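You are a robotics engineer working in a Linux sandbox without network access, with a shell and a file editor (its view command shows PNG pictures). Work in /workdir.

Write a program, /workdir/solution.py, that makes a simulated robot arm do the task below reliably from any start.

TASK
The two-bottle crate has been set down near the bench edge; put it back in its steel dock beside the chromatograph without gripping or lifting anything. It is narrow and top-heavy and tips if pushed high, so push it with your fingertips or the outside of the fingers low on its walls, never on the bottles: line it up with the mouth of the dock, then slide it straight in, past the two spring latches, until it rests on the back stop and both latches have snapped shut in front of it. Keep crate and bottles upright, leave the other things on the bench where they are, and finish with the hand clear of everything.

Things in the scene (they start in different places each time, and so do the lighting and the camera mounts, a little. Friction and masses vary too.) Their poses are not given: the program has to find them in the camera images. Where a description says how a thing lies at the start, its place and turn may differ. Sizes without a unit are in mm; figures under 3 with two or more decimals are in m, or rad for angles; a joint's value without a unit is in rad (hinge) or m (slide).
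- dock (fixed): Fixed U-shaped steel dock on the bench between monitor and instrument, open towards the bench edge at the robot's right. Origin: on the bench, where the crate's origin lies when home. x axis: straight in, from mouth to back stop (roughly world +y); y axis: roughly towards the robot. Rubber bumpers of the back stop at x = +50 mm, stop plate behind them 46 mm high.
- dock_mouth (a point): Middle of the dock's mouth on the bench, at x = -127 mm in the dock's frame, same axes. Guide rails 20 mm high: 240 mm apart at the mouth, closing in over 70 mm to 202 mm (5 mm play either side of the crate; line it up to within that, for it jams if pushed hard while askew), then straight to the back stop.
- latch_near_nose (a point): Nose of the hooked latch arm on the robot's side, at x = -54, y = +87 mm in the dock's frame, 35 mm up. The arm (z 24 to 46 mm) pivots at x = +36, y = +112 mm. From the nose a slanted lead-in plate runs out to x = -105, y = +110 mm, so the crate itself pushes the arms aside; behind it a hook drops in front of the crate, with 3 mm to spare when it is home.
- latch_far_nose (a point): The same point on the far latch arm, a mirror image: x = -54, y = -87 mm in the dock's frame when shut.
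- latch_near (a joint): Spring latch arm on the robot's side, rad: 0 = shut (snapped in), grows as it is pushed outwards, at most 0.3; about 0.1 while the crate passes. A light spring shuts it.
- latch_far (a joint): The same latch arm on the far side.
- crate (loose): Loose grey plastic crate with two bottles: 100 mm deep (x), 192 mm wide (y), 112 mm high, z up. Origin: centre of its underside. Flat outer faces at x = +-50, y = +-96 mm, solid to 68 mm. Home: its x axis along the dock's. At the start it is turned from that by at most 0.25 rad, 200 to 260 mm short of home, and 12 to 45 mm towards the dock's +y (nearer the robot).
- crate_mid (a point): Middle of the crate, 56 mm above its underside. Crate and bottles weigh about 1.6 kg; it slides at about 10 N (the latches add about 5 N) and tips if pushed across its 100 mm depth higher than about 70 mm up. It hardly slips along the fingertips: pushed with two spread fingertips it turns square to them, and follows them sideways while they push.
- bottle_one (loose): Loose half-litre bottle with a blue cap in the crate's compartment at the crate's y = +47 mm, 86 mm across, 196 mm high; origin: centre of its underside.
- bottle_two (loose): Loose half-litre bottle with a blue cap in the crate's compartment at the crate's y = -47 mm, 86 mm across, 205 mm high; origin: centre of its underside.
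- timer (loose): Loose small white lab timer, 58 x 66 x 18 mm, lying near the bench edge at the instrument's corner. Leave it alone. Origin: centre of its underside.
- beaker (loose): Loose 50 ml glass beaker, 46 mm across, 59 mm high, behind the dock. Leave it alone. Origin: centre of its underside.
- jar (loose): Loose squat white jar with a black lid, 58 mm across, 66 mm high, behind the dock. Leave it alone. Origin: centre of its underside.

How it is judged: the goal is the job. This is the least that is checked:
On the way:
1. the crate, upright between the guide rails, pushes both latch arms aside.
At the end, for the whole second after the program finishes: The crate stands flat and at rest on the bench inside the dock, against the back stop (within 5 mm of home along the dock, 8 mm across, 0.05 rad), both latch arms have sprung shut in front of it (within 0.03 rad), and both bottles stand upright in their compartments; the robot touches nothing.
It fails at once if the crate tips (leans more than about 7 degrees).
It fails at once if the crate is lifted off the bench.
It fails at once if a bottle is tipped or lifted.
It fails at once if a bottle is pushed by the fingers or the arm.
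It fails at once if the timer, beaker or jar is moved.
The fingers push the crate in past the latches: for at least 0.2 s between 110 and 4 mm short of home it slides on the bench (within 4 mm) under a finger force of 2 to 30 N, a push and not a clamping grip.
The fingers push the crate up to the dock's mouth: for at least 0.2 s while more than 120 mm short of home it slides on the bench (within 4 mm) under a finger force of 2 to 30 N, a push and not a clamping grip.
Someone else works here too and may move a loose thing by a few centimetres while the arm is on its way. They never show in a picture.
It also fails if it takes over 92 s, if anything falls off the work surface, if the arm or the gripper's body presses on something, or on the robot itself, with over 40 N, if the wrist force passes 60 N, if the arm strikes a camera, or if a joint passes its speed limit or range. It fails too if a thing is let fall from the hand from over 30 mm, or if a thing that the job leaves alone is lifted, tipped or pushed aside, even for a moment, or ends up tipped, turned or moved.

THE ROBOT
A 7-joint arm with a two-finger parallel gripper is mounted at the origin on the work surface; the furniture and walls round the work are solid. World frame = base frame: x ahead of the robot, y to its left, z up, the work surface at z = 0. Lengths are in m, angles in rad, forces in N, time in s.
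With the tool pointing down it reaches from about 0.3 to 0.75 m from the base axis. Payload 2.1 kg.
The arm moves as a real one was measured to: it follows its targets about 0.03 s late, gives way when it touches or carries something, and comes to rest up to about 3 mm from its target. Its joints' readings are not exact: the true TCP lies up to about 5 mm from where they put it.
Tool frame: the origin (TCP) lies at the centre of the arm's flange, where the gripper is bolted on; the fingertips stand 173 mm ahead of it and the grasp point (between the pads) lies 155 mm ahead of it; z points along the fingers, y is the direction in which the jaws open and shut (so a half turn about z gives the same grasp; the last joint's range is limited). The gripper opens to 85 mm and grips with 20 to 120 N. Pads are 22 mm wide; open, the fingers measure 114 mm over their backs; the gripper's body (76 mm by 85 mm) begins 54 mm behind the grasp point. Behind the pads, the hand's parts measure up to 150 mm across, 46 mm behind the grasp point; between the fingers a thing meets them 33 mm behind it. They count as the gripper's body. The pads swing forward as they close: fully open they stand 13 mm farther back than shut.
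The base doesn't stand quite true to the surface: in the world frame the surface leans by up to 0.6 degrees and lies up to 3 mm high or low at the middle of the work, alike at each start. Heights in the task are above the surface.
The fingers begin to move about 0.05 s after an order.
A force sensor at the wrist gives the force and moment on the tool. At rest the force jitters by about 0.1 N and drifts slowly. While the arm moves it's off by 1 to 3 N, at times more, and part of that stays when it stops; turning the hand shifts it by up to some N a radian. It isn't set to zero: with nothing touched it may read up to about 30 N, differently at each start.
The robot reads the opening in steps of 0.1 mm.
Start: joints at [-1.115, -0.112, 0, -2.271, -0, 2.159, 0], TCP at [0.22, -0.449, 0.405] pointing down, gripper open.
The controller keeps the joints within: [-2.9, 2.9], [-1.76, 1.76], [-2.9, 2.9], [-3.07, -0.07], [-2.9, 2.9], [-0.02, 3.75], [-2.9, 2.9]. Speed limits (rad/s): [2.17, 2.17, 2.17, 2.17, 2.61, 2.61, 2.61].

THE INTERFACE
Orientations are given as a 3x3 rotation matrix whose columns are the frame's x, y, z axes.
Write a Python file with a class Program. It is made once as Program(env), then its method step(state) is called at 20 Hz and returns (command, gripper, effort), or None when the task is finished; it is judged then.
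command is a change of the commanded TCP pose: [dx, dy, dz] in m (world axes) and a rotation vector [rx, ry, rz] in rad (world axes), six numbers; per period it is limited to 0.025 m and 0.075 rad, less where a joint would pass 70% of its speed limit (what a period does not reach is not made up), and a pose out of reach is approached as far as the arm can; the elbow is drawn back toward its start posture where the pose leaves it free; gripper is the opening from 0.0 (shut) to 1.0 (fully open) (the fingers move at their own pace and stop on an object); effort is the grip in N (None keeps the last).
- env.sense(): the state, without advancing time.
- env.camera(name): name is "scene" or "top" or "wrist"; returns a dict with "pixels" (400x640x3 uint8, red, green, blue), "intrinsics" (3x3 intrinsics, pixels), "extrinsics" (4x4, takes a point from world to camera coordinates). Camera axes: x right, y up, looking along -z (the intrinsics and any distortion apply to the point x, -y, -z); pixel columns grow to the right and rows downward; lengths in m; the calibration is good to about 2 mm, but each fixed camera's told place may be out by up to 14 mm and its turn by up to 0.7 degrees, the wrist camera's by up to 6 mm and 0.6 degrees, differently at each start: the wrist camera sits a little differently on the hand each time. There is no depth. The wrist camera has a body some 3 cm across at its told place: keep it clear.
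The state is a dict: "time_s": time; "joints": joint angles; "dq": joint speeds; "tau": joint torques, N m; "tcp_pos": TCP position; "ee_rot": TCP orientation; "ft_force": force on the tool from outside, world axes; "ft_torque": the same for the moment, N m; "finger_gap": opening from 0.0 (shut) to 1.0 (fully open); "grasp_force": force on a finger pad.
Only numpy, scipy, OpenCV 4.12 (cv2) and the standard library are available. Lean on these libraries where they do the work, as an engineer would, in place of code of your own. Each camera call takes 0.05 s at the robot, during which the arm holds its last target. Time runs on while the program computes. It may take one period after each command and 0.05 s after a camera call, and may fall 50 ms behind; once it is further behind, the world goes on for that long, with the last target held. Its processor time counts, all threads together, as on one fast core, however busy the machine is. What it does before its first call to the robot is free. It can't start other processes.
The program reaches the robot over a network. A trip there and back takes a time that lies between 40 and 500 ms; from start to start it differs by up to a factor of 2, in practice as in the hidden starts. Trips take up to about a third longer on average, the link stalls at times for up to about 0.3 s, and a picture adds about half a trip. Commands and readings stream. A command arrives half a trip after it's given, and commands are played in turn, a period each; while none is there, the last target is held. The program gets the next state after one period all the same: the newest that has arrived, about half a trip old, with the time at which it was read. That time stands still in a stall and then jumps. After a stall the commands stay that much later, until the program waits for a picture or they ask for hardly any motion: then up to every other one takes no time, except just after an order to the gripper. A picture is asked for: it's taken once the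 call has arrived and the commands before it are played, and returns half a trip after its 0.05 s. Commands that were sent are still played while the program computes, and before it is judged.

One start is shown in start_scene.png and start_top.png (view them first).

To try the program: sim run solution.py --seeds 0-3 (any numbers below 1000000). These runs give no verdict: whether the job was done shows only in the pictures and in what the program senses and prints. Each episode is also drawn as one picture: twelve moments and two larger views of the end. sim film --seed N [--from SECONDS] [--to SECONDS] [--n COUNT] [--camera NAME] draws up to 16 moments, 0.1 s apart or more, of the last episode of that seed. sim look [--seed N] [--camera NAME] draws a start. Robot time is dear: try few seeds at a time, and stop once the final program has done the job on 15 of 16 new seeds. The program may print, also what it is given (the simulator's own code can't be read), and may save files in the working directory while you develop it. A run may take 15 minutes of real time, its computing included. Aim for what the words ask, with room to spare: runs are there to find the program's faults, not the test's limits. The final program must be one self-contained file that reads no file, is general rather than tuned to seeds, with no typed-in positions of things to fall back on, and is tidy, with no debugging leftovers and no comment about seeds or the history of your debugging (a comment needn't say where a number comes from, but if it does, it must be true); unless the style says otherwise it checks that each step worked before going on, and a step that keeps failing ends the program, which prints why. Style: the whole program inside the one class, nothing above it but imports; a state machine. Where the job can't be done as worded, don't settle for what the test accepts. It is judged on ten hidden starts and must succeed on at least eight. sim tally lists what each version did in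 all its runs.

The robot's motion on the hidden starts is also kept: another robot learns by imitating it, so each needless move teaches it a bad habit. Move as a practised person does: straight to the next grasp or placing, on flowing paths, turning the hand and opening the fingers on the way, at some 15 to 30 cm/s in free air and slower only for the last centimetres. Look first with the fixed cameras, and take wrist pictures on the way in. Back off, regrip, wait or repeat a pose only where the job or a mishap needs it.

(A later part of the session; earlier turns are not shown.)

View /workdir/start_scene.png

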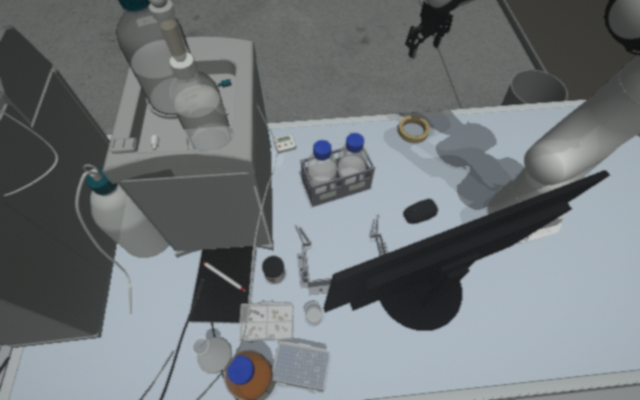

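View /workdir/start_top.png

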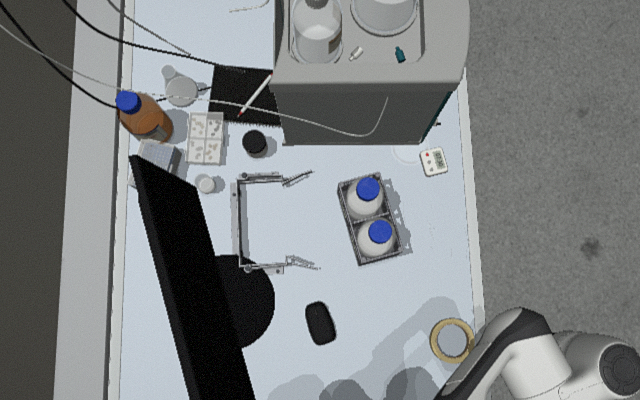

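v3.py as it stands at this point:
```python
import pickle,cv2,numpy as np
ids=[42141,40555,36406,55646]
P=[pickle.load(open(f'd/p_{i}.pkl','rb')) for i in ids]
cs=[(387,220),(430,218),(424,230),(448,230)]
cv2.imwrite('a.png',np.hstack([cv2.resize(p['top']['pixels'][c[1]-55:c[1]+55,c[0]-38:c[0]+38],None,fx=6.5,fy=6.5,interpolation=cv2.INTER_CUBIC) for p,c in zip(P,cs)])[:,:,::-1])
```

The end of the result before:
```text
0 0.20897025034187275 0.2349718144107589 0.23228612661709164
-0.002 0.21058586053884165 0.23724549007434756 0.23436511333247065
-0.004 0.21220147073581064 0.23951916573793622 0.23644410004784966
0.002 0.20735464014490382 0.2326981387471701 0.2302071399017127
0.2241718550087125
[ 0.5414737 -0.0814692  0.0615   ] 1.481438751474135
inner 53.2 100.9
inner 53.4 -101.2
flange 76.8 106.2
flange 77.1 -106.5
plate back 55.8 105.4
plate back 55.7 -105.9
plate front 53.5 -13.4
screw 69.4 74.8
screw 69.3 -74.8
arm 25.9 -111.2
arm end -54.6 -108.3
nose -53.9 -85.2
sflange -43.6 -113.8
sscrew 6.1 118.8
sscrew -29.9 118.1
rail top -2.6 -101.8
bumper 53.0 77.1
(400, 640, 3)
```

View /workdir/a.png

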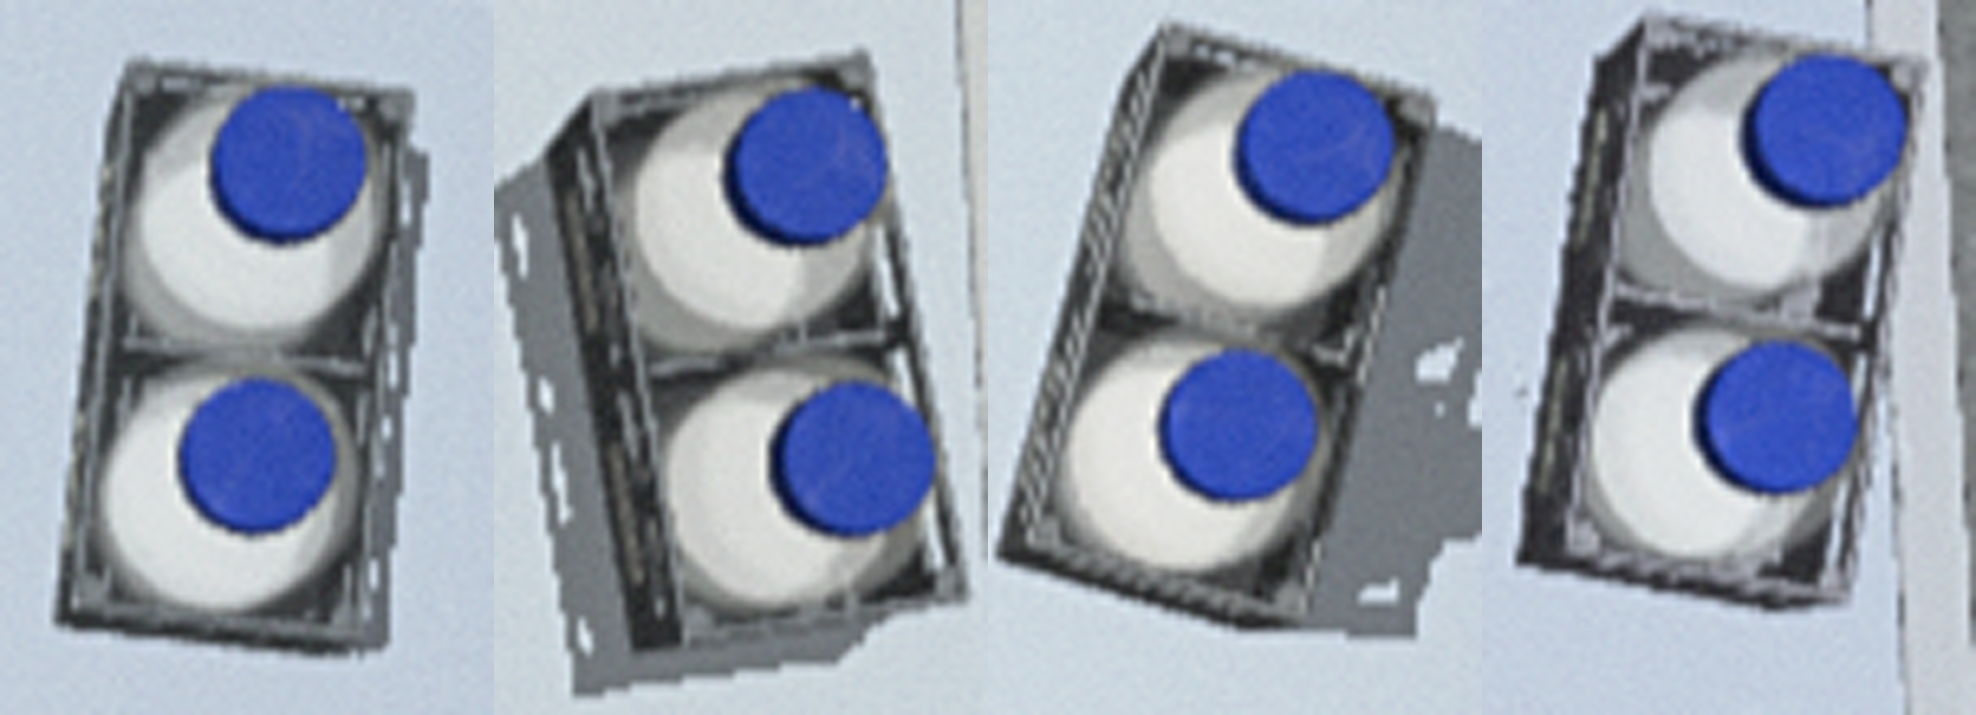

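```bash
cd /workdir; mkdir -p looks; cp pics/look_1.png looks/10.png; for s in $(seq 11 33); do f=$(sim look --seed $s --camera top | awk '{print $2}'); cp $f looks/$s.png; done; python3 -c "
import cv2,numpy as np
im=[cv2.resize(cv2.imread(f'looks/{s}.png')[125:315,215:485],None,fx=1.2,fy=1.2) for s in range(10,34)]
cv2.imwrite('a.png',np.vstack([np.hstack(im[i:i+6]) for i in range(0,24,6)]))
import pickle
o=pickle.load(open('d/close.pkl','rb'))
cv2.imwrite('b.png',cv2.resize(np.vstack([o[6]['wrist']['pixels'][:260],o[7]['wrist']['pixels'][:260]]),None,fx=2.5,fy=2.5,interpolation=cv2.INTER_CUBIC)[:,:,::-1])
"; sim tally
```

View /workdir/a.png

View /workdir/b.png

```text
version 1, probe.py: 4 runs, on seeds 0-3; peak wrist force 0 N, highest fall 0 mm, largest shift of a thing to be left alone 0 mm
version 2, probe2.py: 1 runs, on seeds 3; peak wrist force 6 N, highest fall 0 mm, largest shift of a thing to be left alone 0 mm
The program as it stands hasn't run.
```

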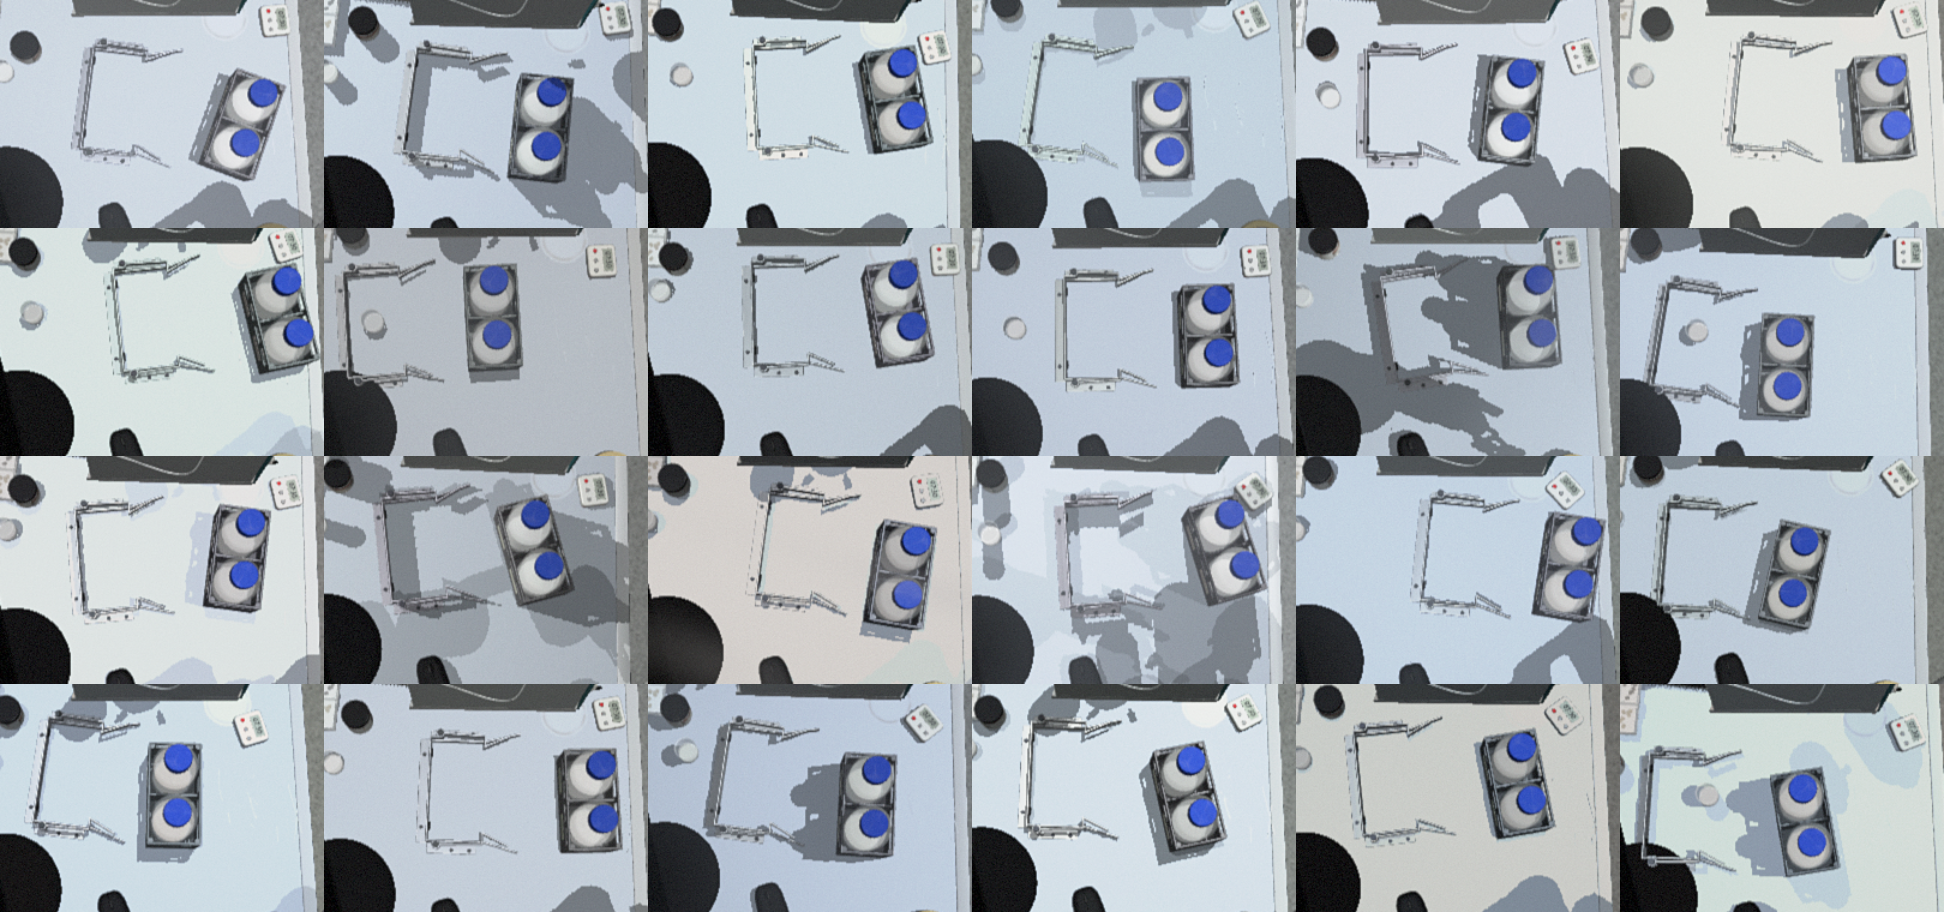

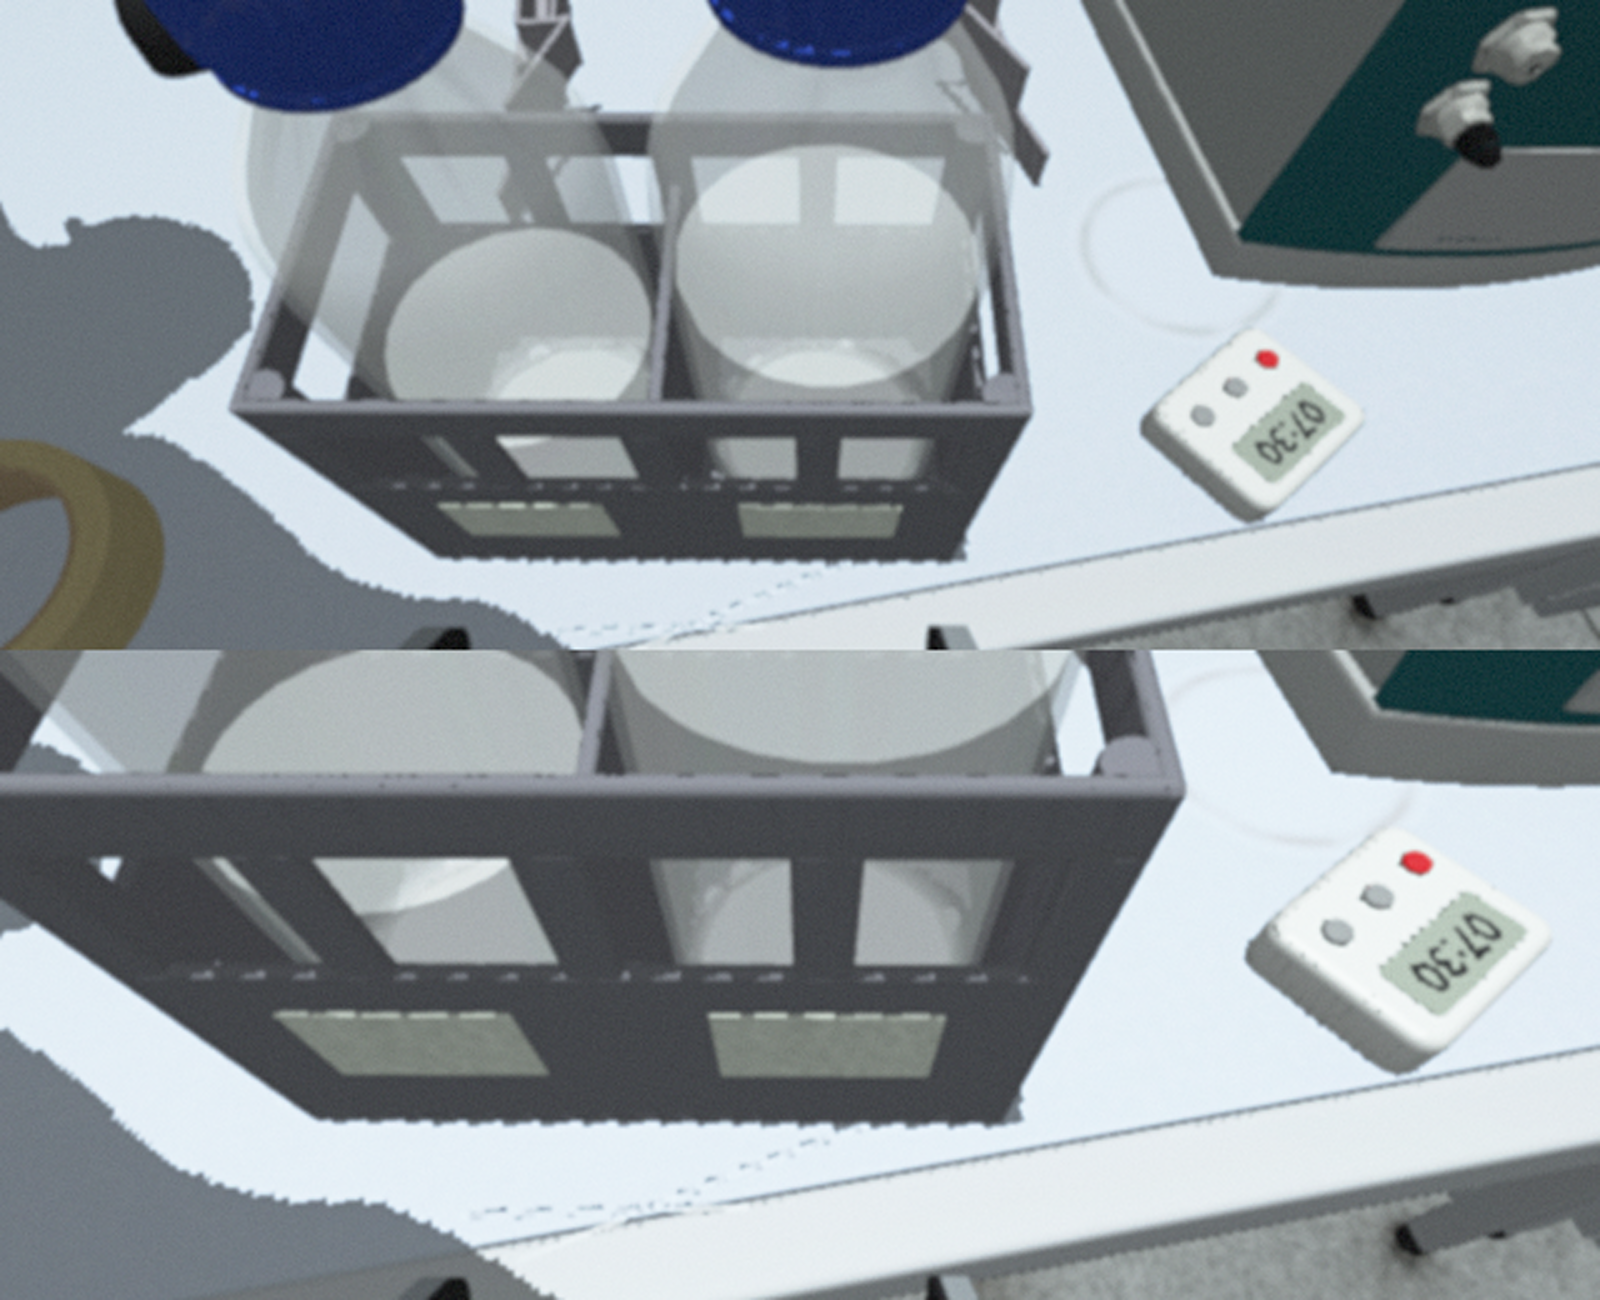

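```bash
cd /workdir; python3 -c "
import cv2,numpy as np
im=[cv2.resize(cv2.imread(f'looks/{s}.png')[110:310,170:370],None,fx=3.2,fy=3.2,interpolation=cv2.INTER_CUBIC) for s in (17,21,33,13,28,20)]
cv2.imwrite('a.png',np.vstack([np.hstack(im[i:i+3]) for i in (0,3)]))
im=[]
for s in range(10,34):
    I=cv2.imread(f'looks/{s}.png')[125:315,215:485].astype(np.float32);bg=np.median(I.reshape(-1,3),0)
    c=I[...,2]/bg[2]-I[...,0]/bg[0]
    im.append(cv2.resize(np.clip(100+c*1200,0,255).astype(np.uint8),None,fx=1.2,fy=1.2))
cv2.imwrite('b.png',np.vstack([np.hstack(im[i:i+6]) for i in range(0,24,6)]))
"; sim look --seed 21 --camera scene
```

View /workdir/a.png

View /workdir/b.png

```text
picture: /workdir/pics/look_25.png
```

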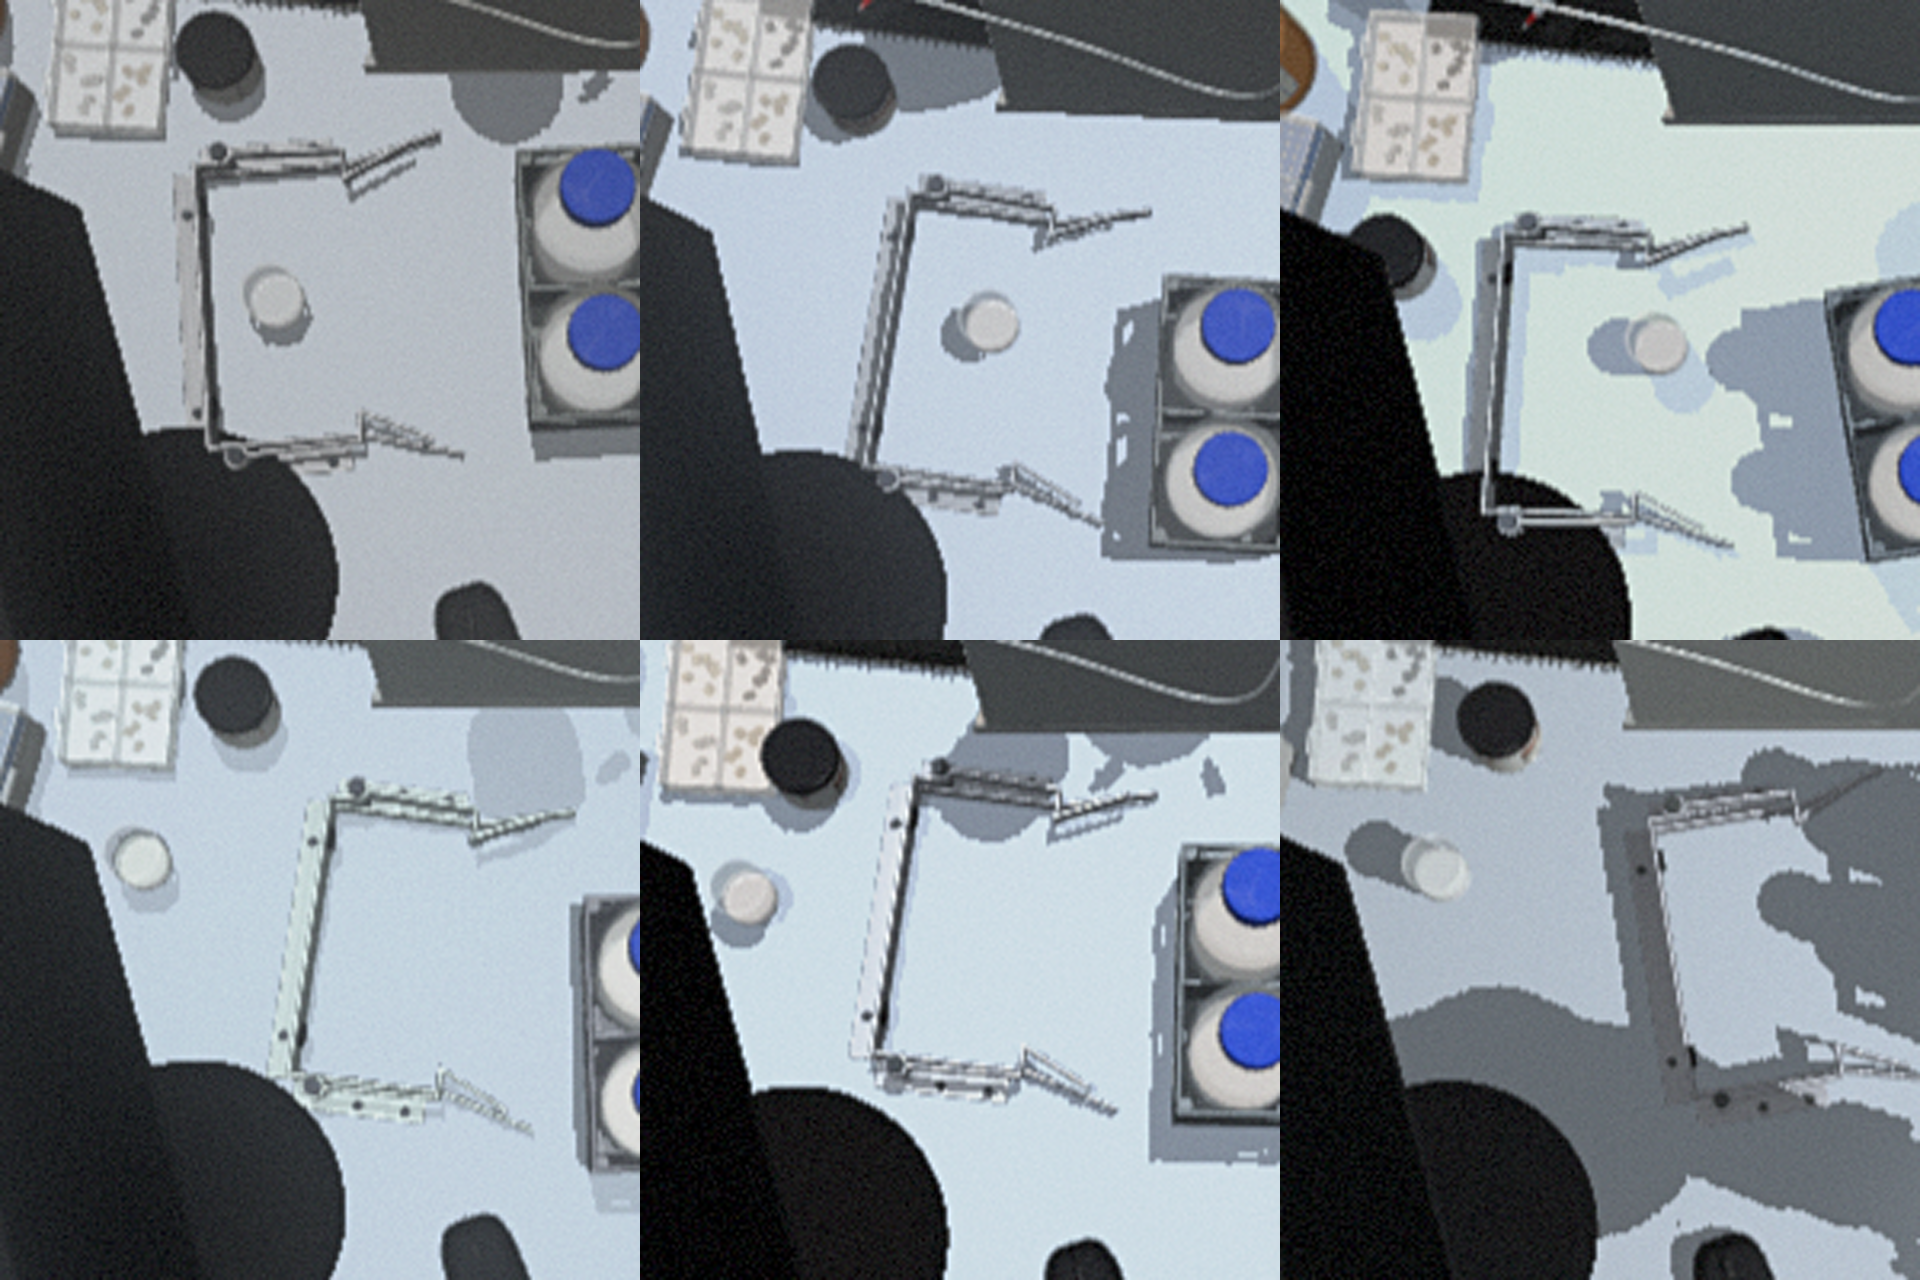

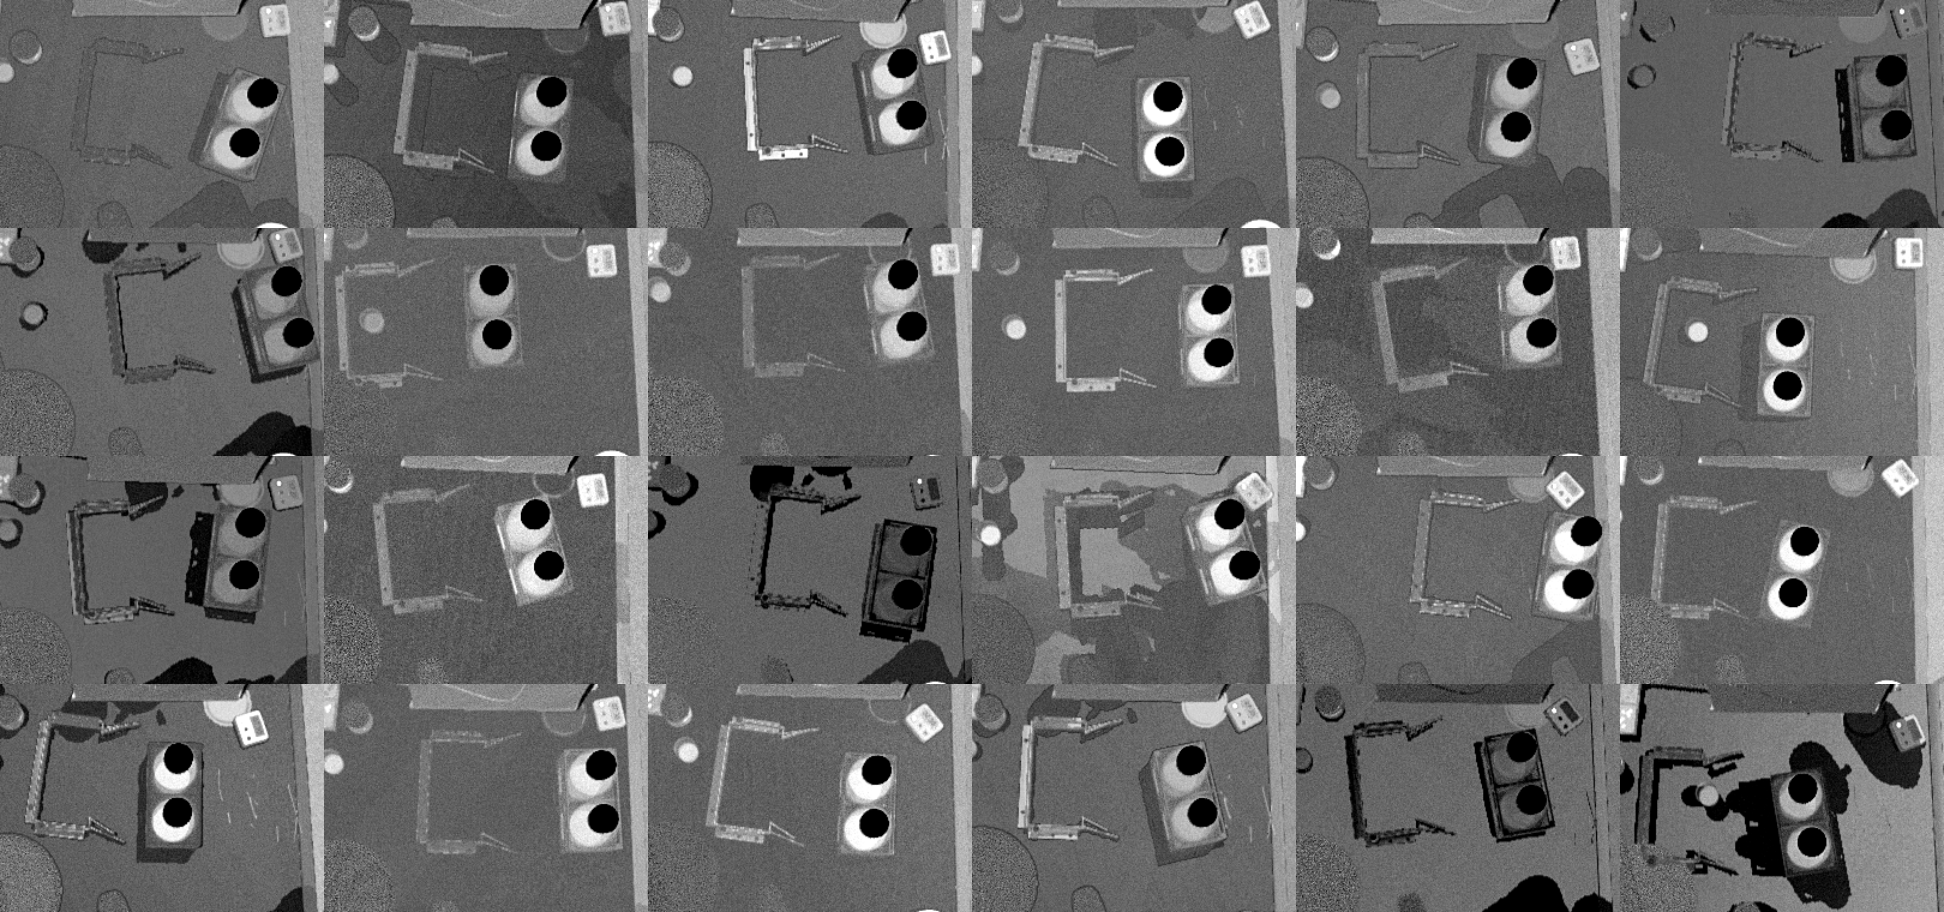

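```bash
cd /workdir; cat > m2.py <<'E'
import pickle,cv2,numpy as np
# rear wall features from homography on wall corners
src=np.float32([(232,412),(1030,414),(955,559),(440,556)]);dst=np.float32([(96,112),(-96,112),(-96,0),(96,0)])
H=cv2.getPerspectiveTransform(src,dst)
print(cv2.perspectiveTransform(np.float32([[(438,505),(603,505),(620,536),(470,535),(738,505),(903,506),(895,537),(743,537),(497,436),(620,436),(638,478),(530,478),(795,438),(795,479),(842,438),(838,479)]]),H).round(1))
import sys
o=pickle.load(open('d/close.pkl','rb'))
def ray(c,uv):
    T=np.linalg.inv(c['extrinsics']);K=c['intrinsics']
    d=T[:3,:3]@np.array([(uv[0]-K[0,2])/K[0,0],-(uv[1]-K[1,2])/K[1,1],-1]);return T[:3,3],d/np.linalg.norm(d)
def bz(p,z):
    a,d=ray(o[7]['wrist'],((p[0]+.5)/2.5-.5,(p[1]-650+.5)/2.5-.5));return a+d*(z-a[2])/d[2]
C=np.array([bz(p,.026) for p in [(1245,940),(1392,826),(1553,935),(1400,1055)]]);c=C.mean(0);print(np.linalg.norm(np.diff(C,axis=0),axis=1))
x=C[1]-C[0];x/=np.linalg.norm(x);y=np.array([-x[1],x[0],0])
for p in [(1416,862),(1378,975),(1478,890),(1530,930),(1428,1020)]: q=bz(p,.026)-c;print(round(q@x*1e3),round(q@y*1e3))
a,b=[ray(o[5]['wrist'],p) for p in((215,138),(350,130))]
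for k,(p,q) in enumerate([((182,140),(252,135)),((314,128),(386,124))]):
    z=.196+.009*k+.008
    P=[(lambda a,d:a+d*(z-a[2])/d[2])(*ray(o[5]['wrist'],u)) for u in(p,q)];print(np.linalg.norm(P[0]-P[1]))
E
python3 m2.py
cat > per.py <<'E'
import cv2, numpy as np
from scipy import ndimage, optimize
class Per:
    @staticmethod
    def place(pose, pts):
        pts = np.array(pts, float)
        c, s = np.cos(pose[2]), np.sin(pose[2])
        pts[..., :2] = pts[..., :2] @ np.array([[c, s], [-s, c]]) + pose[:2]
        return pts
    @staticmethod
    def project(cam, pts):
        p = np.asarray(pts) @ cam["extrinsics"][:3, :3].T + cam["extrinsics"][:3, 3]
        p = (p * [1, -1, -1]) @ cam["intrinsics"].T
        return p[..., :2] / p[..., 2:]
    @staticmethod
    def unproject(cam, pixels, z):
        mount = np.linalg.inv(cam["extrinsics"])
        ray = np.insert(np.asarray(pixels, float), 2, 1, axis=-1) @ np.linalg.inv(cam["intrinsics"]).T
        ray = (ray * [1, -1, -1]) @ mount[:3, :3].T
        return (mount[:3, 3] + ray * (z - mount[2, 3]) / ray[..., 2:])[..., :2]
    def dock_parts(self, latch=0.):
        def plate(a, b, t):
            a, b = np.array(a, float), np.array(b, float)
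            n = (b - a)[::-1] * [1, -1] * t / 2 / np.linalg.norm(b - a)
            return np.array([a + n, b + n, b - n, a - n])
        def disc(x, y, r):
            a = np.arange(10) * np.pi / 5
            return np.c_[x + r * np.cos(a), y + r * np.sin(a)]
        half = [(plate((-44, 114), (53, 114), 24), 0, 2, 1),
                (disc(69, 75, 3.5), 2, 4, .4), (disc(6, 118, 3.5), 2, 4, .4), (disc(-30, 118, 3.5), 2, 4, .4),
                (plate((-57, 102), (53, 102), 2.5), 0, 20, 1), (plate((-127, 121), (-57, 102), 2.5), 0, 20, 1),
                (plate((51.5, 67), (51.5, 83), 3), 17, 33, .15),
                (plate((-54, 108), (53, 108), 2.5), 24, 46, 1), (plate((-54, 87), (-54, 108), 2.5), 24, 46, 1),
                (plate((-105, 110), (-54, 87), 2.5), 24, 46, 1),(disc(36, 112, 7.5), 24, 46, 1), (disc(36, 112, 5.5), 46, 53, .4)]
        parts = [(plate((66, -106), (66, 106), 22), 0, 2, 1), (plate((54.5, -106), (54.5, 106), 3), 0, 46, 1)]
        parts += [(p * [1, s], lo, hi, g) for p, lo, hi, g in half for s in (1, -1)]
        return [(p / 1e3, lo / 1e3, hi / 1e3, g) for p, lo, hi, g in sorted(parts, key=lambda q: q[2])]
    def draw_dock(self, cam, pose, box, sun=None):
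        x, y, w, h = box
        img = np.full((4 * h, 4 * w), 200, np.uint8)
        def fill(xy, z, grey):
            px = (self.project(cam, np.c_[xy, z]) - [x - .5, y - .5]) * 4 - .5
            cv2.fillConvexPoly(img, cv2.convexHull(np.int32(np.round(px * 16))), grey, cv2.LINE_8, 4)
        parts=[(self.place(pose, p),lo,hi,g) for p,lo,hi,g in self.dock_parts()]
        done=sun is None
        for p, lo, hi, g in parts:
            if hi>.003 and not done:
                done=True
                for q,l,u,_ in parts: fill(np.r_[q+sun*l,q+sun*u],np.zeros(2*len(q)),115)
            fill(np.r_[p, p], np.repeat([lo, hi], len(p)), 95 * g)
            fill(p, np.full(len(p), hi), 200 * g)
        return cv2.resize(img, (w, h), interpolation=cv2.INTER_AREA)
    @staticmethod
    def detail(grey):
        g = np.log(grey.astype(np.float32) + 30)
        return cv2.GaussianBlur(g, (0, 0), .7) - cv2.GaussianBlur(g, (0, 0), 2.0)
    def find_caps(self, cam):
        rgb = cam["pixels"].astype(np.float32)
        blue = (rgb[..., 2] - rgb[..., :2].max(-1)) / (rgb[..., 2] + 10)
        n, lab, st, cen = cv2.connectedComponentsWithStats(np.uint8(blue > .3))
        caps = [cen[i] for i in range(1, n) if 300 < st[i, 4] < 700]
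        best=None
        for a in caps:
            for b in caps:
                p, q = self.unproject(cam, a, .186), self.unproject(cam, b, .195)
                d=p-q
                if abs(np.linalg.norm(d) - .094) < .012 and d[0] < 0:
                    return np.r_[(p + q) / 2, np.arctan2(-d[0], d[1])]
    def find_dock(self, cam, crate, shadows=True):
        img = self.detail(cv2.cvtColor(cam["pixels"], cv2.COLOR_RGB2GRAY))
        img=np.clip(img,-.12,.12)
        corners = np.array([[x, y, 0] for x in (-.135, .085) for y in (-.135, .135)])
        best = (-1,)
        for yaw in crate[2] + np.arange(-.33, .331, .03):
            pose = np.r_[self.place([*crate[:2], yaw], [.23, -.03]), yaw]
            x, y, w, h = box = cv2.boundingRect(np.float32(self.project(cam, self.place(pose, corners))))
            t = self.detail(self.draw_dock(cam, pose, box))
            r = 28
            _, s, _, at = cv2.minMaxLoc(cv2.matchTemplate(img[y - r:y + h + r, x - r:x + w + r], t, cv2.TM_CCOEFF_NORMED))
            if s > best[0]:
                px = self.project(cam, [*pose[:2], .02]) + at - r
                best = (s, np.r_[self.unproject(cam, px, .02), yaw])
        s0,pose = best
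        out=[pose]
        sun=None
        for it in range(4):
            x, y, w, h = box = cv2.boundingRect(np.float32(self.project(cam, self.place(pose, corners))))
            patch=img[y:y + h, x:x + w]
            if it==2:
                out.append(pose)
                suns=[np.array([np.cos(a),np.sin(a)])*r for r in (.12,.25,.45,.7,1.) for a in np.arange(12)*np.pi/6]
                sun=max(suns,key=lambda s:cv2.computeECC(np.clip(self.detail(self.draw_dock(cam,pose,box,s)),-.12,.12),patch))
            t = np.clip(self.detail(self.draw_dock(cam, pose, box,sun)),-.12,.12)
            s, W = cv2.findTransformECC(t, patch, np.eye(2, 3, dtype=np.float32), cv2.MOTION_EUCLIDEAN, (3, 15, 1e-4), None, 1)
            px = self.project(cam, self.place(pose, [[0, 0, .02], [-.1, 0, .02]])) - [x, y]
            a, b = self.unproject(cam, px @ W[:, :2].T + W[:, 2] + [x, y], .02)
            pose = np.r_[a, np.arctan2(*(a - b)[::-1])]
        return pose, s0, s, out,sun,box
E
cat > t1.py <<'E'
import pickle,cv2,numpy as np,time
from per import Per
ids=[42141,40555,36406,55646]
C=[pickle.load(open(f'd/p_{i}.pkl','rb'))['top'] for i in ids]
for s in range(10,34): C.append({**C[3],'pixels':cv2.imread(f'looks/{s}.png')[:,:,::-1].copy()})
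P=Per();ims=[]
for k,c in enumerate(C):
    t=time.time();cr=P.find_caps(c);pose,s0,s,out,sun,box=P.find_dock(c,cr)
    rel=P.place([0,0,-pose[2]],cr[:2]-pose[:2])
    print(k if k<4 else k+6,pose.round(3),'%.2f %.2f'%(s0,s),((out[1]-pose)*1e3).round(1),sun.round(2),(rel*1e3).round(),(cr[2]-pose[2]).round(2),'%.2fs'%(time.time()-t))
    cx,cy=P.project(c,[*P.place(pose,[-.025,0]),0]).astype(int);x,y=cx-48,cy-60
    im=cv2.resize(c['pixels'][y:y+120,x:x+96],None,fx=4,fy=4,interpolation=cv2.INTER_CUBIC)
    for p in [(36,112,53),(69,75,4),(6,118,4),(-30,118,4),(-127,121,20),(-105,110,46),(-54,87,46)]:
        for sg in (1,-1):
            u=(P.project(c,P.place(pose,np.array(p)*[1,sg,1]/1e3))-[x-.5,y-.5])*4-.5
            cv2.circle(im,tuple(np.int32(u.round())),2,(255,0,0),-1)
    ims.append(im)
for n,q in (('a',ims[:15]),('b',ims[13:])): cv2.imwrite(n+'.png',np.vstack([np.hstack(q[i:i+5]) for i in (0,5,10)])[:,:,::-1])
E
python3 t1.py
```

View /workdir/a.png

View /workdir/b.png

```text
[[[ 73.2  51.7]
  [ 21.2  52.3]
  [ 22.8  23.5]
  [ 74.8  23.7]
  [-20.8  52.9]
  [-71.7  52.7]
  [-71.8  24. ]
  [-19.6  23.2]
  [ 36.2  99.6]
  [  4.7  99.8]
  [  5.8  73.3]
  [ 36.9  73. ]
  [-39.8  99. ]
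  [-39.   73. ]
  [-51.7  99. ]
  [-51.3  73.1]]]
[0.06920598 0.05231123 0.06746807]
27 12
-16 -5
32 -5
31 -22
-18 -22
0.049863380382098144
0.05021860150085513
0 [0.531 0.072 1.583] 0.44 0.55 [-0.6 -1.9  6.9] [-0.   -0.25] [-246.   22.] -0.13 1.18s
1 [ 0.522 -0.07   1.473] 0.37 0.46 [-0.1  0.7 -0.4] [-0.12  0.22] [-222.   29.] 0.23 1.27s
2 [ 0.546 -0.028  1.423] 0.50 0.43 [-0.7 -0.3  9.4] [-0.   -0.45] [-250.   31.] -0.16 1.05s
3 [ 0.541 -0.091  1.469] 0.57 0.45 [-1.2 -2.   9.3] [ 0.1  -0.06] [-253.   37.] -0.08 1.20s
10 [ 0.525 -0.017  1.44 ] 0.55 0.49 [-0.8  0.4 -0.8] [0.06 0.1 ] [-258.   24.] -0.23 1.32s
Traceback (most recent call last):
  File "/workdir/t1.py", line 8, in <module>
    t=time.time();cr=P.find_caps(c);pose,s0,s,out,sun,box=P.find_dock(c,cr)
                                                          ~~~~~~~~~~~^^^^^^
  File "/workdir/per.py", line 94, in find_dock
    s, W = cv2.findTransformECC(t, patch, np.eye(2, 3, dtype=np.float32), cv2.MOTION_EUCLIDEAN, (3, 15, 1e-4), None, 1)
           ~~~~~~~~~~~~~~~~~~~~^^^^^^^^^^^^^^^^^^^^^^^^^^^^^^^^^^^^^^^^^^^^^^^^^^^^^^^^^^^^^^^^^^^^^^^^^^^^^^^^^^^^^^^^
cv2.error: OpenCV(4.12.0) /io/opencv/modules/video/src/ecc.cpp:589: error: (-7:Iterations do not converge) The algorithm stopped before its convergence. The correlation is going to be minimized. Images may be uncorrelated or non-overlapped in function 'findTransformECC'
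```

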